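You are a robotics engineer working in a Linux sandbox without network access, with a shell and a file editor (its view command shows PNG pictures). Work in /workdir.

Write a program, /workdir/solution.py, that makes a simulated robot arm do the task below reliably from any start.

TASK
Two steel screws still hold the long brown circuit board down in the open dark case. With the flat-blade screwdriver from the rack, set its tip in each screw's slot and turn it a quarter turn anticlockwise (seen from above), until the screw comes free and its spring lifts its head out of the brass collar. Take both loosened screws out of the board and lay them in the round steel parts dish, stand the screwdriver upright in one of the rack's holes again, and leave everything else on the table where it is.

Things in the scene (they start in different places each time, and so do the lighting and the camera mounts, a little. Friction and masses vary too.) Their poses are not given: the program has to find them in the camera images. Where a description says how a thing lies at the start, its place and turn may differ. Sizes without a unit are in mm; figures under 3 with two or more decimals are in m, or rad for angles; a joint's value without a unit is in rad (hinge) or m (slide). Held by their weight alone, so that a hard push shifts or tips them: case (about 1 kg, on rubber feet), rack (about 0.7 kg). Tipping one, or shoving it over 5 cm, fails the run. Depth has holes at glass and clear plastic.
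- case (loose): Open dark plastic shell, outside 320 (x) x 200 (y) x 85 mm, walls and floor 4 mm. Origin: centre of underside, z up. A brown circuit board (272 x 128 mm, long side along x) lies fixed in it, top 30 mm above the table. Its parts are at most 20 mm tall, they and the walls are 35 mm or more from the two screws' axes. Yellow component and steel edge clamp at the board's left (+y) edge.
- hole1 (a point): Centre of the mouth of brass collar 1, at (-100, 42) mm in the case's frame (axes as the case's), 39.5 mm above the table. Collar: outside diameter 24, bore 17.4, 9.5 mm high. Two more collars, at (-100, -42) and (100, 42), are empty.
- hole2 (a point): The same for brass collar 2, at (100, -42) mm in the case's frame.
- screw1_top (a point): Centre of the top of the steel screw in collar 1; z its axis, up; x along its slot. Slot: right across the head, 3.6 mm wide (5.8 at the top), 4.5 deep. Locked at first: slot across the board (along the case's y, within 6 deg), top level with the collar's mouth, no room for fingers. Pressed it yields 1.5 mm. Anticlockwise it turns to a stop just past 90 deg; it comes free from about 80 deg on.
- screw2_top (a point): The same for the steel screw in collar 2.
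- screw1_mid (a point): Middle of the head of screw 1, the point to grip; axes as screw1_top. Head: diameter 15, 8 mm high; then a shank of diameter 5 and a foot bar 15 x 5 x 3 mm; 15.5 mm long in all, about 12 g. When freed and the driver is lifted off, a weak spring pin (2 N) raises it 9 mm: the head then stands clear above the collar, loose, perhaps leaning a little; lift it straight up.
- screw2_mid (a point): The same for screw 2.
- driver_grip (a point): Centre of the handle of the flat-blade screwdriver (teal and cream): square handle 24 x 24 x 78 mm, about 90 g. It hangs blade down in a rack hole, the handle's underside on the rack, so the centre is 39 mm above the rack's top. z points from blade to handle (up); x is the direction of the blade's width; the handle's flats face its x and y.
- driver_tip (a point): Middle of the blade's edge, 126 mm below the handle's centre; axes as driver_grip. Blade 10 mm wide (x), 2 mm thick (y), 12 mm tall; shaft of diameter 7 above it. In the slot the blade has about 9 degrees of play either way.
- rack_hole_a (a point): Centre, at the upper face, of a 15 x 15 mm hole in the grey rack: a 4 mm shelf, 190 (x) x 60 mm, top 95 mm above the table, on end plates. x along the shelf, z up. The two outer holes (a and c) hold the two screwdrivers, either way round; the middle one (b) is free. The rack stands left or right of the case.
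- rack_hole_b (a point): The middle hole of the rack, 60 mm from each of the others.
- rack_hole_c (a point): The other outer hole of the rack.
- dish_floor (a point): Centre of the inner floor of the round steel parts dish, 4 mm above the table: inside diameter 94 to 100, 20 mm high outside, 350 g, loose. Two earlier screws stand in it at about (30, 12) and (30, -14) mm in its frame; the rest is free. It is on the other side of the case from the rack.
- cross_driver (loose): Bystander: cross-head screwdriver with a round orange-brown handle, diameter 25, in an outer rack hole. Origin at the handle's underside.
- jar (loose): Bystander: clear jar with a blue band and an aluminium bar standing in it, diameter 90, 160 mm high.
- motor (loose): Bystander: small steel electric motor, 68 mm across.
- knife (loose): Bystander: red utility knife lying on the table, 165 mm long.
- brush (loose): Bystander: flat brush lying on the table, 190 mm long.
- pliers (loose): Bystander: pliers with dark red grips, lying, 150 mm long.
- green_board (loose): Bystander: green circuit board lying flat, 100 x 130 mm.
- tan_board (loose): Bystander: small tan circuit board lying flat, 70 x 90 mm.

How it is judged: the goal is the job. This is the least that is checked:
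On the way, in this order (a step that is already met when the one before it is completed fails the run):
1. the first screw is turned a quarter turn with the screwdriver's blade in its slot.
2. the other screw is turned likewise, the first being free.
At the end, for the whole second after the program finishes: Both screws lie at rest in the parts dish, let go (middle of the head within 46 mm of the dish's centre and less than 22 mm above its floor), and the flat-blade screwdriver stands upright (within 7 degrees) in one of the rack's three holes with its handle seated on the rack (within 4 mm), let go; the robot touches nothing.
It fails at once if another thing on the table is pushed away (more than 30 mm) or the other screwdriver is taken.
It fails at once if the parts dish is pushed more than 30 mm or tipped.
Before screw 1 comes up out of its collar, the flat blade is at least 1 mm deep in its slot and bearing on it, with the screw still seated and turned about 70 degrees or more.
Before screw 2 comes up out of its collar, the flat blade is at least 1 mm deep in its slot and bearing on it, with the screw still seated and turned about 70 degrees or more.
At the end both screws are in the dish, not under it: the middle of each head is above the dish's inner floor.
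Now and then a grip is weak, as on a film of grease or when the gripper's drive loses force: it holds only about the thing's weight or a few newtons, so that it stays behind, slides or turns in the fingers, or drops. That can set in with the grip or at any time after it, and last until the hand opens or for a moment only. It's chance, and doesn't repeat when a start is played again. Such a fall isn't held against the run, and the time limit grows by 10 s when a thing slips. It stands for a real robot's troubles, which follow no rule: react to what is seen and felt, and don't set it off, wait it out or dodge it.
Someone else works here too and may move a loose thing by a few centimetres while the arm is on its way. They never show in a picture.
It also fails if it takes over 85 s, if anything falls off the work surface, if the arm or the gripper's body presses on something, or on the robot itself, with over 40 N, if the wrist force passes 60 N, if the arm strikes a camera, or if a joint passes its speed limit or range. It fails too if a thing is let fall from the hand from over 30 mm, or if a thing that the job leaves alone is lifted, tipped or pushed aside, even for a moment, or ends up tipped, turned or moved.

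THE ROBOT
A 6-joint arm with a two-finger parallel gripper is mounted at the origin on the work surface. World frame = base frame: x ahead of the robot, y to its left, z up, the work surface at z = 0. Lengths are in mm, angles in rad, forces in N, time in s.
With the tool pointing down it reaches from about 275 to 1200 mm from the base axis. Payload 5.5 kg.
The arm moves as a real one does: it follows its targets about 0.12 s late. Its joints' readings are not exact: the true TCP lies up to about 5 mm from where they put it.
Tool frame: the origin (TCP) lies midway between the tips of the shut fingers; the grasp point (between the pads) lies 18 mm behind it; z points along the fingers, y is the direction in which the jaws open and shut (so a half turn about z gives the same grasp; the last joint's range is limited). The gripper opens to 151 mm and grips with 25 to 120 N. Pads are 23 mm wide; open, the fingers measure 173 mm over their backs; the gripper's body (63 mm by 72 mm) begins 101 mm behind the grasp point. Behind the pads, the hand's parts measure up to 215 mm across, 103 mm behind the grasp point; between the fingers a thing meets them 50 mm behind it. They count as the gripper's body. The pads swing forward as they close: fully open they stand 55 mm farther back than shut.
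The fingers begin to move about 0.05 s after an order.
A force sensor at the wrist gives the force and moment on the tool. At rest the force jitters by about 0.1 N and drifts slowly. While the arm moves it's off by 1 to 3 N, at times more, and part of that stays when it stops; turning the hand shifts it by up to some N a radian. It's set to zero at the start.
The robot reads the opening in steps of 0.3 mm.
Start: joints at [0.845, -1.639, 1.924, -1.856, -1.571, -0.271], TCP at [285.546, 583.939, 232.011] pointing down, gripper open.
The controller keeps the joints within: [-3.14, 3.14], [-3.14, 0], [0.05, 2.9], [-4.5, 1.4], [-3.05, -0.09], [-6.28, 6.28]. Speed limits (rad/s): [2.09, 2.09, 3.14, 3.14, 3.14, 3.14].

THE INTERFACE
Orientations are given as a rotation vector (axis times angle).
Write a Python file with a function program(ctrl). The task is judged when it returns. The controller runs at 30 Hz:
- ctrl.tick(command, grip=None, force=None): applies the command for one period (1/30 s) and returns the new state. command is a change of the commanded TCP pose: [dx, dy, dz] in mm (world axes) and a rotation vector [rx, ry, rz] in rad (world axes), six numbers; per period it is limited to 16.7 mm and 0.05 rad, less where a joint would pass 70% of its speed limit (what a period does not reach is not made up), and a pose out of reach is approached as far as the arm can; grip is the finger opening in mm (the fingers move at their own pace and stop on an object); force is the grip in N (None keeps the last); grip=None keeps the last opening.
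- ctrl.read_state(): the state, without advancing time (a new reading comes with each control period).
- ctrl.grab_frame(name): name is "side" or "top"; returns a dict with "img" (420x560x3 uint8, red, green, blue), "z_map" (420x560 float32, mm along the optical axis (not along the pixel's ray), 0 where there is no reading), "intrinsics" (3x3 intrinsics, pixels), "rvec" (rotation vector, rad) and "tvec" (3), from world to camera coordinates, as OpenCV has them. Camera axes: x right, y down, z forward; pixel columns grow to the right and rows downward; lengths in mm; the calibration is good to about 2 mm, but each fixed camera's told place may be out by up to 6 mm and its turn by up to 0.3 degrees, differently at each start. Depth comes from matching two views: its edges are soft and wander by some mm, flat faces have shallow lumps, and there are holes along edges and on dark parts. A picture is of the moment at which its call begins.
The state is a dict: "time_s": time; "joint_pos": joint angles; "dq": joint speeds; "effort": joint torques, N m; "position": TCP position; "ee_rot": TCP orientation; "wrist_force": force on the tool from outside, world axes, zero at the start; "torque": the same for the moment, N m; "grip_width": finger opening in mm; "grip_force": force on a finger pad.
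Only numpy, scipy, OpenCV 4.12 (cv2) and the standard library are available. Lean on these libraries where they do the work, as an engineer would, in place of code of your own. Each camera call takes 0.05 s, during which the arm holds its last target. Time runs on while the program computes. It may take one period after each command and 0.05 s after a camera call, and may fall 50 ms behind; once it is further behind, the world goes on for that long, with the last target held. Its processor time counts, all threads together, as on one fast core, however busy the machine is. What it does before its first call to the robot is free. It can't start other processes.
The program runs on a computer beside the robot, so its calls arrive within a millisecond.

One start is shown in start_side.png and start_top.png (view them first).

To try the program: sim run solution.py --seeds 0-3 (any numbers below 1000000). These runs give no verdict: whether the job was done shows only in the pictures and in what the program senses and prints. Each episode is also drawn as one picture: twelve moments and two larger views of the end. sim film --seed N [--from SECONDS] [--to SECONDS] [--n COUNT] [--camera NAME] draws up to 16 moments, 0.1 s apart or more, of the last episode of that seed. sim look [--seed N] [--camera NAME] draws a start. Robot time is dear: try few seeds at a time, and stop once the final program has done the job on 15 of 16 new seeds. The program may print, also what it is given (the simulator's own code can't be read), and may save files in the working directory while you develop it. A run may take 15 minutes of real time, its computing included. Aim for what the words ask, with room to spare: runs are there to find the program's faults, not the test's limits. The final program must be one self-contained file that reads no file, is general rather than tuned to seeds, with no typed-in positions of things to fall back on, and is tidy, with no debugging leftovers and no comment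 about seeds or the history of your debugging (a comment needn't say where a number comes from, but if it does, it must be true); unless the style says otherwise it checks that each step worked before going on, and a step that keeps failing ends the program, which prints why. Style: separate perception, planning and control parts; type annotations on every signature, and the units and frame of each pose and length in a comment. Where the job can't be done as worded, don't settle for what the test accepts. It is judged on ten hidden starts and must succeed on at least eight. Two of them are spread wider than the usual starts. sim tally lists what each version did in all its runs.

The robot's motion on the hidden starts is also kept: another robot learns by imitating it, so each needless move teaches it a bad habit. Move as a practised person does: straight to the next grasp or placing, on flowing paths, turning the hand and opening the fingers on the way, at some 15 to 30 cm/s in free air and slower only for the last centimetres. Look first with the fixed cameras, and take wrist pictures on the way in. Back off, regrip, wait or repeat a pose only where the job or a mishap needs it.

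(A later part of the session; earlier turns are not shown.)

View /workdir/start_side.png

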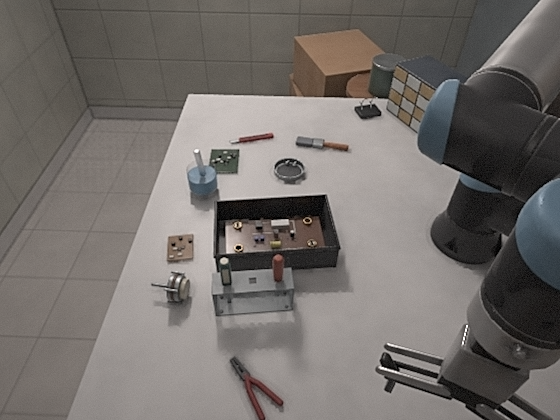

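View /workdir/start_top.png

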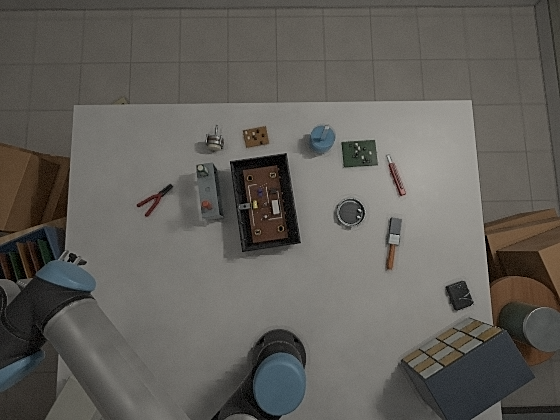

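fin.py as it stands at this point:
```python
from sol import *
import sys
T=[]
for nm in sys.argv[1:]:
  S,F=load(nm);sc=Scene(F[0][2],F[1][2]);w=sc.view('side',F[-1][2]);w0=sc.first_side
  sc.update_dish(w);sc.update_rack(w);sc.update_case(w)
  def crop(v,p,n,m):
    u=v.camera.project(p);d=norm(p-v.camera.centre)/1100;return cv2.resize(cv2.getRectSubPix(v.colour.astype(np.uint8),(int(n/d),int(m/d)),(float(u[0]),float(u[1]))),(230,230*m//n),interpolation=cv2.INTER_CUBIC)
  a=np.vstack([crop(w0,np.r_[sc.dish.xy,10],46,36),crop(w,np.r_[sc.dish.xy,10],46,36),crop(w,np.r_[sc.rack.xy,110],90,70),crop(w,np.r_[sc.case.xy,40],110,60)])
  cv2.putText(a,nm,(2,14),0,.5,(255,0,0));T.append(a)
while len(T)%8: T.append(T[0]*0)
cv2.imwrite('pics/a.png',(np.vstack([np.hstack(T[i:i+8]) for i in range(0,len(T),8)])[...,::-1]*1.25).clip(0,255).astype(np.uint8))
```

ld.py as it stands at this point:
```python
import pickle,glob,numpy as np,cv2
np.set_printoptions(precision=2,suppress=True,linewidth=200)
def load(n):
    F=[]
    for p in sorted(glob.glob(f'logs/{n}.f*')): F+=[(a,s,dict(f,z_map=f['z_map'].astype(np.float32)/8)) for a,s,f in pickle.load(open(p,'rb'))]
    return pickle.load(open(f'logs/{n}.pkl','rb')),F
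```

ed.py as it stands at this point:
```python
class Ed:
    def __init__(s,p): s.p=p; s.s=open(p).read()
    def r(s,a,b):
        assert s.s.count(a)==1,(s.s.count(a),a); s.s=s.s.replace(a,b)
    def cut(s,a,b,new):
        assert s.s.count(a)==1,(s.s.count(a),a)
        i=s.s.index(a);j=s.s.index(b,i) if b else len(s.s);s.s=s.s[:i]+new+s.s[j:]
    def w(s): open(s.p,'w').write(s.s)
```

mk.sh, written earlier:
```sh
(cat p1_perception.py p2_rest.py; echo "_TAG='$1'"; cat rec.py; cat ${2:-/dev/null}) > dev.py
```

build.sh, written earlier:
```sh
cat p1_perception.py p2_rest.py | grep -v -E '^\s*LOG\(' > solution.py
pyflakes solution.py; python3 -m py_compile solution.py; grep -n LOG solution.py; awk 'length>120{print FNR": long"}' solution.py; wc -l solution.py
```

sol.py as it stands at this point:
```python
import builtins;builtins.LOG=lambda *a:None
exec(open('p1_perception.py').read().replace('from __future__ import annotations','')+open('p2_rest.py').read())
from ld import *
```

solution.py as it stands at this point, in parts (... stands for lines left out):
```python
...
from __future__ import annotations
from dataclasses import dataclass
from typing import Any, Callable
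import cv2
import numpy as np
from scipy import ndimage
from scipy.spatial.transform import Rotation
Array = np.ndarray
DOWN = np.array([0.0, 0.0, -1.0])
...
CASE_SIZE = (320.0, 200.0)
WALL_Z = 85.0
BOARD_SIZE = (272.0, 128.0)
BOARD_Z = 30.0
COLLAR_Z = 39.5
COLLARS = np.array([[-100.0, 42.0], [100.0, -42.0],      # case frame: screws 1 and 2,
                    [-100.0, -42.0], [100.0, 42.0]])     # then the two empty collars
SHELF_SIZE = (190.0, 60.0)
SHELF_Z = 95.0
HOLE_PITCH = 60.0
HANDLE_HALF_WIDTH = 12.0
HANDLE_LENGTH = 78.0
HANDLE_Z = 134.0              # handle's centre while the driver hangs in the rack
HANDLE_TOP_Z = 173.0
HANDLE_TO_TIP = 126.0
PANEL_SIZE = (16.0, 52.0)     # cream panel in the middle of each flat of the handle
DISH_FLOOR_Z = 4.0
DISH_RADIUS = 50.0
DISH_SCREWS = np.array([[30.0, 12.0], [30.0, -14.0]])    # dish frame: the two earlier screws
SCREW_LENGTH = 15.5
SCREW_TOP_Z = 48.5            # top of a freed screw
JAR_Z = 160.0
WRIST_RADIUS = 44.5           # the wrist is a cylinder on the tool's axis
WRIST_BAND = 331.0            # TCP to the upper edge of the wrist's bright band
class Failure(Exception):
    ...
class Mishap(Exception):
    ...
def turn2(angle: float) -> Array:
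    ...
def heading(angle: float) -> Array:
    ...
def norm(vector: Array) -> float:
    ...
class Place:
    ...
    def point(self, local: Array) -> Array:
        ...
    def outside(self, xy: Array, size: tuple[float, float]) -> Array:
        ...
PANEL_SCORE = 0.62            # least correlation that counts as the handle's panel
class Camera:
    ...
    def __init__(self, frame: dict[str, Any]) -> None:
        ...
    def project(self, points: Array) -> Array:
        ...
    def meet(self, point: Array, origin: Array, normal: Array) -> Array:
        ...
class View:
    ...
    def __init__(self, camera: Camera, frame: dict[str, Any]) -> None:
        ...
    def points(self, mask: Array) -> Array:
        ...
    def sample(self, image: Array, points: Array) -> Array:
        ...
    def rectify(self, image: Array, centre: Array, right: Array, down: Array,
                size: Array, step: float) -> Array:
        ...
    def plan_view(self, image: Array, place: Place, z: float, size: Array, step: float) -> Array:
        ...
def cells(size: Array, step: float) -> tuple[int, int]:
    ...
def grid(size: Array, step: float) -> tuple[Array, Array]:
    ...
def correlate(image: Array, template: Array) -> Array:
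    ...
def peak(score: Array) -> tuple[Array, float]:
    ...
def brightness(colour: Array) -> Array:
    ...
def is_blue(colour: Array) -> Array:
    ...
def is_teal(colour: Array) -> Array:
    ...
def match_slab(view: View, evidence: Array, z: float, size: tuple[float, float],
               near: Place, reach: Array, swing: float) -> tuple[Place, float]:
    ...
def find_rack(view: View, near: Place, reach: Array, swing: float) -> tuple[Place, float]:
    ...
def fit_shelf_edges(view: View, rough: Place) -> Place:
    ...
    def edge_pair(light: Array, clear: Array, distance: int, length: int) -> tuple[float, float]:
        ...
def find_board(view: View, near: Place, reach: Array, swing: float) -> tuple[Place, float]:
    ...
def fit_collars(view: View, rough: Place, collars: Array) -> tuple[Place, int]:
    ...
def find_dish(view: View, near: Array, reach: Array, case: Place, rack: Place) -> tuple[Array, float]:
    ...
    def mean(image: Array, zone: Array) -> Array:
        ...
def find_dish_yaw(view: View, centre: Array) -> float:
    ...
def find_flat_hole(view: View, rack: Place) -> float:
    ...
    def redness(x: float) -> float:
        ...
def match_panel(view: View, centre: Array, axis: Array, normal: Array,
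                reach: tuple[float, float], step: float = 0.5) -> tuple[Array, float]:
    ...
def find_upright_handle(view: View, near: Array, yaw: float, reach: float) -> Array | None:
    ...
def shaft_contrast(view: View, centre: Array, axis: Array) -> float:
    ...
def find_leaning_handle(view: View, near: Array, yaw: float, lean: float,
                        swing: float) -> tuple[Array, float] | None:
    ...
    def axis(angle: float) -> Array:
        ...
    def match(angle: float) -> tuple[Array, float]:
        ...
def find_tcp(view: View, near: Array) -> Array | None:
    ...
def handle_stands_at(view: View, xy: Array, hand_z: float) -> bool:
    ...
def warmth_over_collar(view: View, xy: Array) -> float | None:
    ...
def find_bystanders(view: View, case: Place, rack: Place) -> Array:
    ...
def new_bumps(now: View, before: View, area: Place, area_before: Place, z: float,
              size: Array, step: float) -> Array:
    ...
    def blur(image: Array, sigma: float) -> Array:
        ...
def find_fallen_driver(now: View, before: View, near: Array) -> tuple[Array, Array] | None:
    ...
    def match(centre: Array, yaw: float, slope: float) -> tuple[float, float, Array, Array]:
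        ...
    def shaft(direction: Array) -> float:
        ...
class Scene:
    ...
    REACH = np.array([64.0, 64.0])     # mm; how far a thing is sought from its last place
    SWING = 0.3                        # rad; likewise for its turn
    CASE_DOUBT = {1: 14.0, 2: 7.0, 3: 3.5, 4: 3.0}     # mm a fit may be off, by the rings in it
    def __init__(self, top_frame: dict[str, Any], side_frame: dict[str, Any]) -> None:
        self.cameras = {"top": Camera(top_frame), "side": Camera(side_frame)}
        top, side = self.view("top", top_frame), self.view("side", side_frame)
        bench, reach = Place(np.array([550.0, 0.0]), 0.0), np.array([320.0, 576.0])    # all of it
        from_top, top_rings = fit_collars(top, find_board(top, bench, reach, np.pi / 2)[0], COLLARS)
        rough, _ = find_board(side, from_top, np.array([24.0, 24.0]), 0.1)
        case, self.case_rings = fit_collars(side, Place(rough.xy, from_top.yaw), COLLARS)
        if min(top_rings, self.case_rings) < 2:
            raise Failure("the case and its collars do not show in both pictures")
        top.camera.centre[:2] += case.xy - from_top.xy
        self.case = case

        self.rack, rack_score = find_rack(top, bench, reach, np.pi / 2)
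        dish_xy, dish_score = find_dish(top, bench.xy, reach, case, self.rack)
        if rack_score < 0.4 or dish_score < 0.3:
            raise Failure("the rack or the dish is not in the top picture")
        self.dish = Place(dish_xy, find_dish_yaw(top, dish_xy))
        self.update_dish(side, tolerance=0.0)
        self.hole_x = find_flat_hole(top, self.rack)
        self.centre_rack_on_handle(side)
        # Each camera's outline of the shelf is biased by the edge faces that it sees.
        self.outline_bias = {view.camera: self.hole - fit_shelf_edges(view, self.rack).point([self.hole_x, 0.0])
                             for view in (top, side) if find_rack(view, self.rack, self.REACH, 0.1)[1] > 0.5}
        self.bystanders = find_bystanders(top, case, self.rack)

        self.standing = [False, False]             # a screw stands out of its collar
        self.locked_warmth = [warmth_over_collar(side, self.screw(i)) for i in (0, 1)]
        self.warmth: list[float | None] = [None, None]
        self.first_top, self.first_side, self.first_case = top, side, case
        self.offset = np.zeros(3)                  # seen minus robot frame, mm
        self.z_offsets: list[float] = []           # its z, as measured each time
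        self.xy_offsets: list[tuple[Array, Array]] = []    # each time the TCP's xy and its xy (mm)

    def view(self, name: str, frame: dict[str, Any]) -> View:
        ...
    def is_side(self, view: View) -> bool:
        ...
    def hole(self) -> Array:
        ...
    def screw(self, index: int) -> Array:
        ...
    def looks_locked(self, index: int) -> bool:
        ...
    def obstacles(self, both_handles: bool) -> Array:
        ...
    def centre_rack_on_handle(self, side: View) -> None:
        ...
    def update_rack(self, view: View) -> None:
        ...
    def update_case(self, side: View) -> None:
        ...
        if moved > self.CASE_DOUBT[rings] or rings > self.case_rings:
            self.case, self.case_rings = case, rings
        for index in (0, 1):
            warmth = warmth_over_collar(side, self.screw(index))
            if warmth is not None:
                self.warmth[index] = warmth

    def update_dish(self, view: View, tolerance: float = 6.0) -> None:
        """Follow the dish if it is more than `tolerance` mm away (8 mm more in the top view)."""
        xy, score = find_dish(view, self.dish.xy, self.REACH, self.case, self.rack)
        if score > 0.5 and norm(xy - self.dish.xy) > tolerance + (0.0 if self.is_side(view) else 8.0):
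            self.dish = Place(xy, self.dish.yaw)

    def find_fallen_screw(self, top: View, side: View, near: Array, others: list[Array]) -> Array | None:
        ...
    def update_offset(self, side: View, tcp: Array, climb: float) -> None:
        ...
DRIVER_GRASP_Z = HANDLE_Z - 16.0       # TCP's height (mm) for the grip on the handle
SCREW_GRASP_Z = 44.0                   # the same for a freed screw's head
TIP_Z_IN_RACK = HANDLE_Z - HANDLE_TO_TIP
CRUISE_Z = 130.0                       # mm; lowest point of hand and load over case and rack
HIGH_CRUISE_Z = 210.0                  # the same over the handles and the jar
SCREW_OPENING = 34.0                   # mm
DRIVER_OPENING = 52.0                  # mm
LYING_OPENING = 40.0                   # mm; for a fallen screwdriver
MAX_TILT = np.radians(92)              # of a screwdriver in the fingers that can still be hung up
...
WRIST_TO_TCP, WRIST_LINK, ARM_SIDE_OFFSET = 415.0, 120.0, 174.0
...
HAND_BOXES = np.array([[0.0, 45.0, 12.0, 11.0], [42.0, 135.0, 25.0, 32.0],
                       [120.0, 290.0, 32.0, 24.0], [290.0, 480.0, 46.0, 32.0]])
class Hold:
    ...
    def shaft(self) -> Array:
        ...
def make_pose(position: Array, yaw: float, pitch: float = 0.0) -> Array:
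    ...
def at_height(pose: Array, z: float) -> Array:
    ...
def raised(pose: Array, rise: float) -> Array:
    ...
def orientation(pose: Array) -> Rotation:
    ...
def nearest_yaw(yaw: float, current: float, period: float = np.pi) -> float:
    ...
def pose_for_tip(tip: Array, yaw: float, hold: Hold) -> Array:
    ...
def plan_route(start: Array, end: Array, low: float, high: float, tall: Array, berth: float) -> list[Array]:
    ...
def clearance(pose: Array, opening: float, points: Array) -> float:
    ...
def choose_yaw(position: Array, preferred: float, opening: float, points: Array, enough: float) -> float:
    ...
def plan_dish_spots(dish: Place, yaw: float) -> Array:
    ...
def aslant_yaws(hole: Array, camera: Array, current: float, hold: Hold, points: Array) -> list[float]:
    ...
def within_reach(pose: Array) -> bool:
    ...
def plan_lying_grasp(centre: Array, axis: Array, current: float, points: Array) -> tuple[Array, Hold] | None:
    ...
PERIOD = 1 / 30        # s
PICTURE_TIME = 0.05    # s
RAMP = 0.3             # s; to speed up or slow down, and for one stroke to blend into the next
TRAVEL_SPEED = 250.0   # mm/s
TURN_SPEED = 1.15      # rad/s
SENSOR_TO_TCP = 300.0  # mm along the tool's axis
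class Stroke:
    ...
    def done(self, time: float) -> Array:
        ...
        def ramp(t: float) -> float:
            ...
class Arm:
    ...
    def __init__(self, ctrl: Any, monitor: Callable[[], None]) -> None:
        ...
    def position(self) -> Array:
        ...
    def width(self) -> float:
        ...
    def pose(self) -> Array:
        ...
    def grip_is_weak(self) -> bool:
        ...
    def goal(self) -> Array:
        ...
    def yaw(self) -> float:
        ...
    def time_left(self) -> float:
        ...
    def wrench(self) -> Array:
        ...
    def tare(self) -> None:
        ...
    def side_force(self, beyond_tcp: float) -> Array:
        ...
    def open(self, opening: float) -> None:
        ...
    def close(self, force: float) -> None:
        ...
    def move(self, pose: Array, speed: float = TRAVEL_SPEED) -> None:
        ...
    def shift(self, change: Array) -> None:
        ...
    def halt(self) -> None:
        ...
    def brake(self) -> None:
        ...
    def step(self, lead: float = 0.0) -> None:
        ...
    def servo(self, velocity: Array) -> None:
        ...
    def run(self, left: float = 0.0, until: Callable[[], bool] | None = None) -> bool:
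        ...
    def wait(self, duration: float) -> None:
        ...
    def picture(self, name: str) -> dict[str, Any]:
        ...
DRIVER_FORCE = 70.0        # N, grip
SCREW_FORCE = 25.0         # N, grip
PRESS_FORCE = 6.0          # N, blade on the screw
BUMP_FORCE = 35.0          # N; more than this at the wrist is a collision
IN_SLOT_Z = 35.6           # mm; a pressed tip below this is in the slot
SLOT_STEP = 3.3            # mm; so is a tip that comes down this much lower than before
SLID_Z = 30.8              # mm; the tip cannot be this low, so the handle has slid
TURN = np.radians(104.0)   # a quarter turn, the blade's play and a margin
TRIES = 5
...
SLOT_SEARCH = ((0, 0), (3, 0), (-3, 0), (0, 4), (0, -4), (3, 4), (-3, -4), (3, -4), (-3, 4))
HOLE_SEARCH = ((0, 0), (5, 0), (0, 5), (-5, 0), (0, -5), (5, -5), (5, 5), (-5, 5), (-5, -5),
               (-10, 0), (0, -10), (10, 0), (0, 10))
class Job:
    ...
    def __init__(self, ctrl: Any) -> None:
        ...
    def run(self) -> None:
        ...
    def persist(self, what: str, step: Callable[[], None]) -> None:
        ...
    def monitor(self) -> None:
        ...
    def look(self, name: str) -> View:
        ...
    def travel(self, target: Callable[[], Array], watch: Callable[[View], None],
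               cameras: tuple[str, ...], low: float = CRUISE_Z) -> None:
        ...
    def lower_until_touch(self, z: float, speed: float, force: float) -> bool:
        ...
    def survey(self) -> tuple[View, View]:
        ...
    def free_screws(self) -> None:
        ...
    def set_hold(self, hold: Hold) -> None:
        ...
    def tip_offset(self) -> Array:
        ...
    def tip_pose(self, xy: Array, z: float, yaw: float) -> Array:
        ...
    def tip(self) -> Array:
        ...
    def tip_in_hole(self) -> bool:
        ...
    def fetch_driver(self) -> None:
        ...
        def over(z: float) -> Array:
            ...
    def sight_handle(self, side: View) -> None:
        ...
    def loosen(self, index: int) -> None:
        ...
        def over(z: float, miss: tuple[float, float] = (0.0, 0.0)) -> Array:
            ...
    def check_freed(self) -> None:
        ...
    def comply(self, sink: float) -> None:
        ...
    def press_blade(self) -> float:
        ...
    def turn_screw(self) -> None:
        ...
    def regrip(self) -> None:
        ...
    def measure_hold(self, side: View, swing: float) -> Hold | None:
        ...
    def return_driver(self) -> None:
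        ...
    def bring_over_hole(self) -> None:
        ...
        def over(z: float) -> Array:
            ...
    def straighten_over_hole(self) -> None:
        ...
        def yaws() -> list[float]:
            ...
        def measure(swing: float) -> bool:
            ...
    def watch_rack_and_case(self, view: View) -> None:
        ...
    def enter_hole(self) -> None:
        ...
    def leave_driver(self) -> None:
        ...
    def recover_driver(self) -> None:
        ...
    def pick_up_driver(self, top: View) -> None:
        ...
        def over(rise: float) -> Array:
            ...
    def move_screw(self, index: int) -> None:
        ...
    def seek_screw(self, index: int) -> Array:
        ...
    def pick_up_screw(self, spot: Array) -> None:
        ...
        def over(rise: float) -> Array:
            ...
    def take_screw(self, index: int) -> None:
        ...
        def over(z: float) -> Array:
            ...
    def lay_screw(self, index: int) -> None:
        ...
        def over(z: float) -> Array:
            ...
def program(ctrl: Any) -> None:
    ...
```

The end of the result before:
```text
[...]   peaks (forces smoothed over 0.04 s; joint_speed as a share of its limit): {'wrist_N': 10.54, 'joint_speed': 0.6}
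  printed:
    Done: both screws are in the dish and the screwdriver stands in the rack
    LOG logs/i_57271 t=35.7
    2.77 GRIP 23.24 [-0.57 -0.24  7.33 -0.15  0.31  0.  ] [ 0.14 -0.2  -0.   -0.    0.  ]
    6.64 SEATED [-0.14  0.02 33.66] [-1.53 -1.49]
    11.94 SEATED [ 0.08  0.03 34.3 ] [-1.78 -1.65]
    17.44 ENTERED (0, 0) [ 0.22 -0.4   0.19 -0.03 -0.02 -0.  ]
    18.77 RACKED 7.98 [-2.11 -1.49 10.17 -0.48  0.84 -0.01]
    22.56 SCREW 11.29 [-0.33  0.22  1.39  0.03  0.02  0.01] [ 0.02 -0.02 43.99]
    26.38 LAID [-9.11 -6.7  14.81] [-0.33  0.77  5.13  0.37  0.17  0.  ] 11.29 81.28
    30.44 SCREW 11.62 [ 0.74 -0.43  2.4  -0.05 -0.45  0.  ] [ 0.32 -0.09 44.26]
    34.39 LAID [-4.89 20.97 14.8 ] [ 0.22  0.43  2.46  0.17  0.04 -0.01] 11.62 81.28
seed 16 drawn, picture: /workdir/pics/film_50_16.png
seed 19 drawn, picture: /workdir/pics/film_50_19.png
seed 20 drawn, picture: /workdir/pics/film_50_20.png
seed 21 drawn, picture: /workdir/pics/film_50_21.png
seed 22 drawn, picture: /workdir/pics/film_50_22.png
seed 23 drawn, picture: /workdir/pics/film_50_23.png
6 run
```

```bash
cd /workdir && python3 fin.py i_54723 i_64797 i_56313 i_38065 i_29025 i_57271 h_42223 g_49094; grep -h "dish" logs/i_56313.txt
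```

View /workdir/pics/a.png

```text
0.00 dish True 0.53 [ 1.87 -7.65]
0.00 dish0 True 0.53 [ 1.87 -7.65]
26.08 dish True 0.26 [-44.88  56.54]
26.73 dish False 0.00 [-64. -64.]
27.28 dish True 0.53 [-0.77  1.49]
32.37 dish True 0.44 [-0.68  2.63]
33.02 dish False 0.03 [-64.    37.39]
33.57 dish True 0.53 [-0.79  2.34]
```

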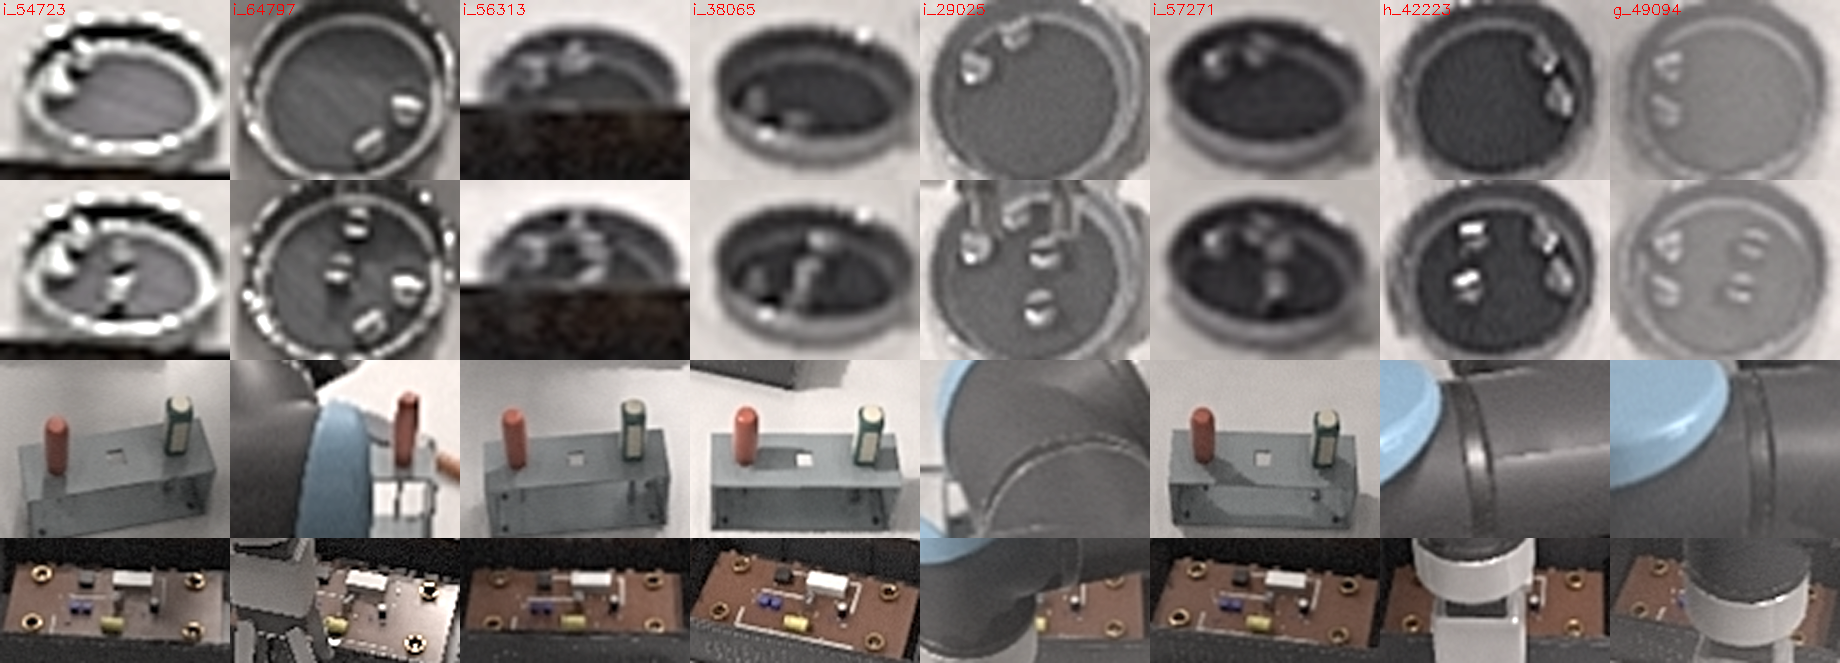

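```bash
cd /workdir && cat > v4.py <<'EOF'
from ld import *
T=[]
for p in sorted(glob.glob('logs/[ghi]_*.txt')):
    nm=p[5:-4];S,F=load(nm);tops=[f for n,s,f in F if n=='top']
    a,b=tops[0]['img'].astype(float).mean(-1),tops[-1]['img'].astype(float).mean(-1)
    im=np.dstack([a,b,b])[90:330,80:480].clip(0,255).astype(np.uint8).copy();cv2.putText(im,nm,(2,14),0,.5,(0,255,0));T.append(im)
while len(T)%5:T.append(T[0]*0)
cv2.imwrite('pics/a.png',np.vstack([np.hstack(T[i:i+5]) for i in range(0,len(T),5)]))
EOF
python3 v4.py
```

View /workdir/pics/a.png

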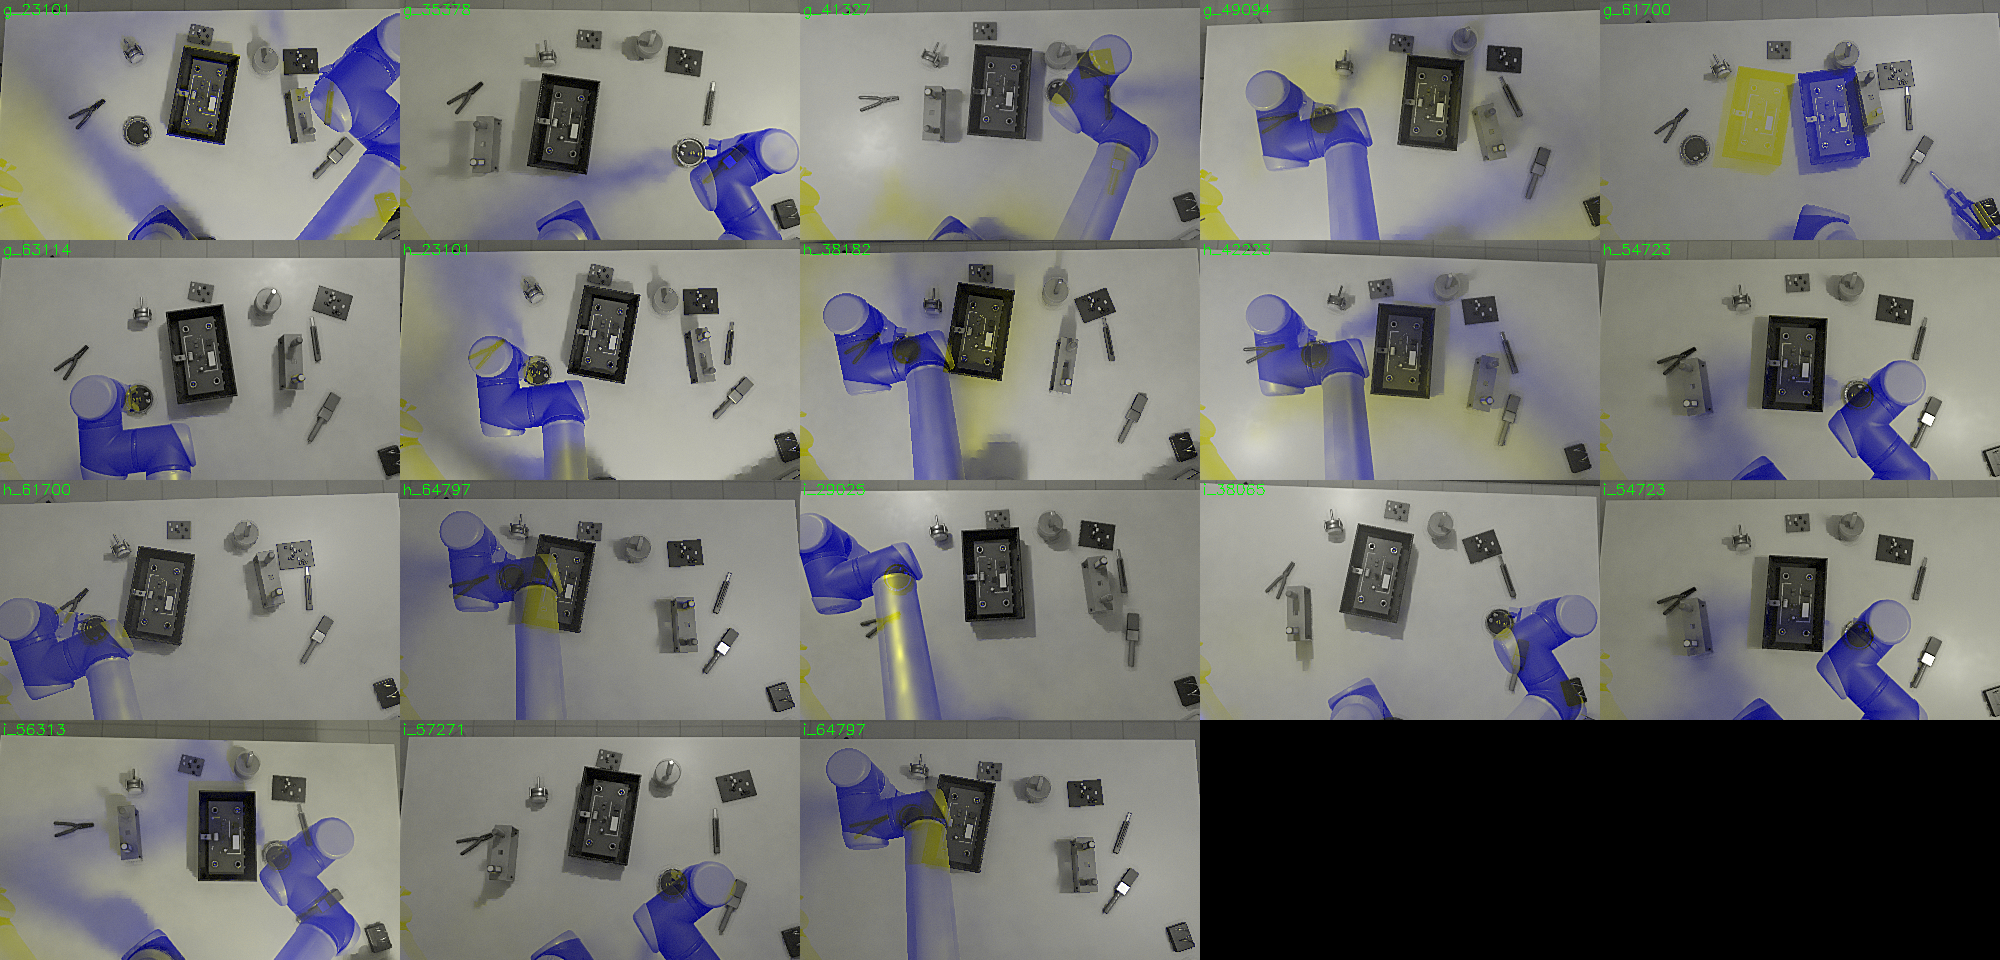

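```bash
cd /workdir && cat > fix6.py <<'EOF'
from ed import Ed
e=Ed('p2_rest.py')
e.r('''        self.update_dish(side, tolerance=0.0)
''','''        from_side, side_score = find_dish(side, dish_xy, np.array([12.0, 12.0]), case, self.rack)
        if side_score > 0.5:
            self.dish.xy = (dish_xy + from_side) / 2
''')
e.cut('''    def update_dish(self''','''            self.dish = Place(xy, self.dish.yaw)''','''    def update_dish(self, view: View) -> None:
        """Follow the dish if it shows clearly and has been moved."""
        xy, score = find_dish(view, self.dish.xy, self.REACH, self.case, self.rack)
        LOG('dish', self.is_side(view), score, xy - self.dish.xy)
        if score > 0.5 and norm(xy - self.dish.xy) > (8 if self.is_side(view) else 14):
            LOG('DISH MOVED', self.is_side(view), score, xy - self.dish.xy)
''')
e.w()
EOF
python3 fix6.py; sh build.sh; cat f2.py; sh mk.sh j f3.py; sim run dev.py --seeds 0-3 | cut -c1-150
```

```text
1641 solution.py
_J=[None];_init=Job.__init__
def _i(self,c): _J[0]=self;_init(self,c)
Job.__init__=_i
_st={'t':None}
def _FAULT(s,g,f):
    j=_J[0];key=int(abs(s.F[0][2]['tvec'][1])*1000)%100000
    if _st['t'] is None and hasattr(j,'hold') and _WHEN[key](j): _st['t']=len(s.S);LOG('INJECT',j.arm.position)
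    if _st['t'] is not None and len(s.S)<_st['t']+6: return 34,f
    return g,f
def _drv(j,c): return j.hold is not None and c(j.tip())
def _scr(j,c): return j.holds_screw and c(j.arm.position)
_WHEN={48351:lambda j:_drv(j,lambda t:t[2]>120 and norm(t[:2]-j.scene.hole)>130),
50281:lambda j:_drv(j,lambda t:t[2]>120 and norm(t[:2]-j.scene.hole)>110),
41388:lambda j:_drv(j,lambda t:j.scene.standing[0] and norm(t[:2]-j.scene.screw(0))>60),
27185:lambda j:_drv(j,lambda t:j.scene.standing[0] and t[2]>45),
64705:lambda j:_scr(j,lambda p:p[2]>85),
42195:lambda j:_scr(j,lambda p:p[2]>120 and norm(p[:2]-j.scene.screw(0))>170)}
seed 0: ran (38.82 s, 0.08 s of it while the program computed)
  peaks (forces smoothed over 0.04 s; joint_speed as a share of its limit): {'wrist_N': 9.76, 'joint_speed': 0.51}
  printed:
    7.6 s: the grip gave way, taking hold again
    15.4 s: the grip went weak
    Done: both screws are in the dish and the screwdriver stands in the rack
    LOG logs/j_48351 t=37.4
    2.85 GRIP 21.91 [ 0.58 -0.1   5.21  0.03 -0.13  0.  ] [-0.46 -0.13  0.07 -0.    0.  ]
    6.68 SEATED [ 0.03  0.04 33.39] [-2.21 -0.59]
    7.48 INJECT w1
    12.62 SEATED [ 0.22 -0.02 32.74] [-0.09 -1.53]
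    15.28 INJECT w2
    17.65 HOLD (array([ -0.35,  -0.  , 110.46]), np.float64(-0.4587629909396021))
    18.50 HOLD (array([  3.16,   0.  , 111.33]), np.float64(0.3087150799297227))
    20.38 ENTERED (0, 0) [-0.02 -0.11  0.18  0.01 -0.02  0.  ]
    22.18 RACKED 5.50 [-3.   -0.95  9.6  -0.39  0.95  0.01]
    25.45 SCREW 10.96 [ 0.5  -0.09  1.55 -0.06 -0.15  0.01] [ 0.12 -0.02 44.08]
    29.30 LAID [-14.43 -11.43  16.04] [-0.2   0.11  2.73  0.13  0.1   0.  ] 10.96 78.89
    32.77 SCREW 10.96 [0.16 0.13 1.2  0.03 0.03 0.  ] [ 0.02  0.02 44.03]
    36.12 LAID [-9.04 16.06 14.84] [-0.61  0.76  4.76  0.25  0.24  0.  ] 10.96 78.89
seed 1: ran (39.41 s, 0.14 s of it while the program computed)
  peaks (forces smoothed over 0.04 s; joint_speed as a share of its limit): {'wrist_N': 9.4, 'joint_speed': 0.57}
  printed:
    Done: both screws are in the dish and the screwdriver stands in the rack
    LOG logs/j_50281 t=37.9
    3.54 INJECT rack
    3.81 RACK MOVED True 0.58 [-25.87  30.24] -0.07
    5.49 GRIP 21.91 [ 0.54 -0.07  5.35 -0.01 -0.09  0.  ] [ 0.54 -0.22 -0.08 -0.    0.  ]
    7.46 INJECT case
    7.86 CASE MOVED 0.63 4 [ 25.   -25.05] 0.08
    9.49 SEATED [ 0.05  0.01 33.48] [-0.44 -0.21]
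    14.79 SEATED [ 0.11  0.   34.2 ] [-0.16  0.05]
    15.49 INJECT w1
    20.02 ENTERED (0, 0) [-0.12  0.62 -0.1   0.04 -0.04  0.01]
    21.39 RACKED 7.50 [-1.02  1.59  7.83  0.47  0.27  0.02]
    25.44 SCREW 10.29 [ 0.01  0.3   1.26  0.01 -0.    0.01] [ 0.05  0.   44.04]
    27.24 INJECT dish
    27.71 DISH MOVED True 0.82 [-23.79 -26.69]
    28.96 LAID [-7.83 20.93 15.71] [-0.51  0.45  1.73 -0.02  0.08  0.  ] 10.29 -79.79
    32.86 SCREW 10.29 [-0.02  0.19  1.86  0.02 -0.06 -0.01] [ 0.04  0.02 44.01]
    36.64 LAID [-2.75 -6.56 14.9 ] [-0.72 -0.23  4.52  0.03  0.4  -0.01] 10.29 -79.79
seed 2: ran (56.02 s, 0.13 s of it while the program computed)
  peaks (forces smoothed over 0.04 s; joint_speed as a share of its limit): {'wrist_N': 20.79, 'joint_speed': 0.41}
  printed:
    17.0 s: screw 1 did not come up
    24.1 s: the grip went weak
    24.2 s: the hand bumped into something
    33.0 s: the grip gave way, taking hold again
    33.5 s: the grip gave way, taking hold again
    Done: both screws are in the dish and the screwdriver stands in the rack
    LOG logs/j_41388 t=54.6
    3.07 GRIP 21.91 [ 0.69  0.04  4.66  0.05 -0.08  0.  ] [ 0.22 -0.28 -0.23  0.    0.  ]
    3.77 INJECT g
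    7.13 SEATED [ 0.29 -0.11 32.34] [-0.58 -0.74]
    12.50 SEATED [ 0.01  0.06 33.01] [-1.42 -0.24]
    16.60 INJECT rack
    16.90 RACK MOVED True 0.72 [-24.17  18.68] -0.10
    18.12 HOLD (array([ -5.64,  -0.  , 108.92]), np.float64(-2.0874362767010424))
    18.97 HOLD (array([ -4.17,   0.  , 108.77]), np.float64(-1.3243708425419476))
    20.85 ENTERED (0, 0) [-0.19 -0.27  0.32 -0.02 -0.03 -0.  ]
    22.32 RACKED 8.95 [-0.75 -0.65  7.49 -0.33  0.3   0.  ]
    23.92 GRIP 21.91 [ 0.19  0.33  4.73 -0.01 -0.01  0.  ] [ 0.71 -0.1   0.07  0.    0.  ]
    24.18 RACKED 14.41 [-3.25 -0.68 19.39 -0.39  1.22  0.  ]
    25.58 GRIP 21.91 [ 0.01 -0.14  4.77 -0.01 -0.02  0.  ] [-0.55  0.06 -0.07  0.    0.  ]
    28.85 PECK (0, 0) 0.00 40.82
    30.02 PECK (3, 0) 0.00 41.28
    31.68 SEATED [-3.29  0.62 37.06] [-1.28 -1.23]
    37.68 ENTERED (0, 0) [-0.39 -0.72  0.37 -0.02  0.01  0.  ]
    38.95 RACKED 8.46 [-0.82 -1.85  6.36 -0.45  0.32  0.01]
    40.82 INJECT case
    40.85 CASE MOVED 0.39 1 [ 25.18 -25.25] 0.08
    42.90 SCREW 10.29 [ 1.42 -0.89  2.08 -0.23 -0.31 -0.  ] [ 0.19 -0.1  44.09]
    46.52 LAID [-2.98  6.54 15.72] [ 0.34  0.37  1.62  0.1   0.01 -0.  ] 10.29 -99.19
    47.18 CASE MOVED 0.62 3 [-0.07  0.13] -0.00
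    48.08 INJECT case2
    48.38 CASE MOVED 0.60 3 [-30.11 -10.28] -0.05
    49.88 SCREW 10.62 [ 0.25 -0.24  1.52  0.03 -0.05  0.  ] [ 0.04 -0.01 44.01]
    53.27 LAID [ -7.46 -21.08  15.11] [-0.61  0.96  5.1   0.24  0.32  0.  ] 10.62 -99.19
seed 3: ran (41.43 s, 0.1 s of it while the program computed)
  peaks (forces smoothed over 0.04 s; joint_speed as a share of its limit): {'wrist_N': 9.14, 'joint_speed': 0.42}
  printed:
    Done: both screws are in the dish and the screwdriver stands in the rack
    LOG logs/j_27185 t=40.0
    0.00 INJECT x
    0.00 INJECT xx
    5.15 GRIP 22.24 [ 0.38 -0.18  5.52 -0.02 -0.02 -0.  ] [-1.47  0.15 -0.08  0.    0.  ]
    8.35 PECK (0, 0) 0.00 37.53
    9.58 PECK (3, 0) 0.00 37.32
    10.85 PECK (-3, 0) 0.00 37.48
    13.72 SEATED [ 0.14  0.03 33.2 ] [-1.55 -0.37]
    19.02 SEATED [ 0.2   0.1  33.96] [-1.68  0.18]
    23.48 ENTERED (0, 0) [ 0.17  0.54 -0.34  0.03 -0.02 -0.  ]
    24.82 RACKED 7.98 [-0.75  0.69  7.61  0.26  0.33  0.  ]
    28.43 SCREW 10.62 [ 0.26 -0.76  1.76  0.02  0.   -0.  ] [ 0.05  0.03 44.05]
    31.38 LAID [ 4.22 -5.83 15.43] [-0.96  0.11  4.55 -0.01  0.38 -0.  ] 10.62 91.86
    35.02 SCREW 10.96 [ 0.36 -0.34  1.17  0.02  0.01 -0.  ] [ 0.05  0.02 44.03]
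    38.73 LAID [ 3.28 22.16 14.52] [-0.31 -0.3   3.03 -0.05  0.17 -0.01] 10.96 91.86
seed 0 drawn, picture: /workdir/pics/film_54_0.png
seed 1 drawn, picture: /workdir/pics/film_54_1.png
seed 2 drawn, picture: /workdir/pics/film_54_2.png
seed 3 drawn, picture: /workdir/pics/film_54_3.png
4 run
```

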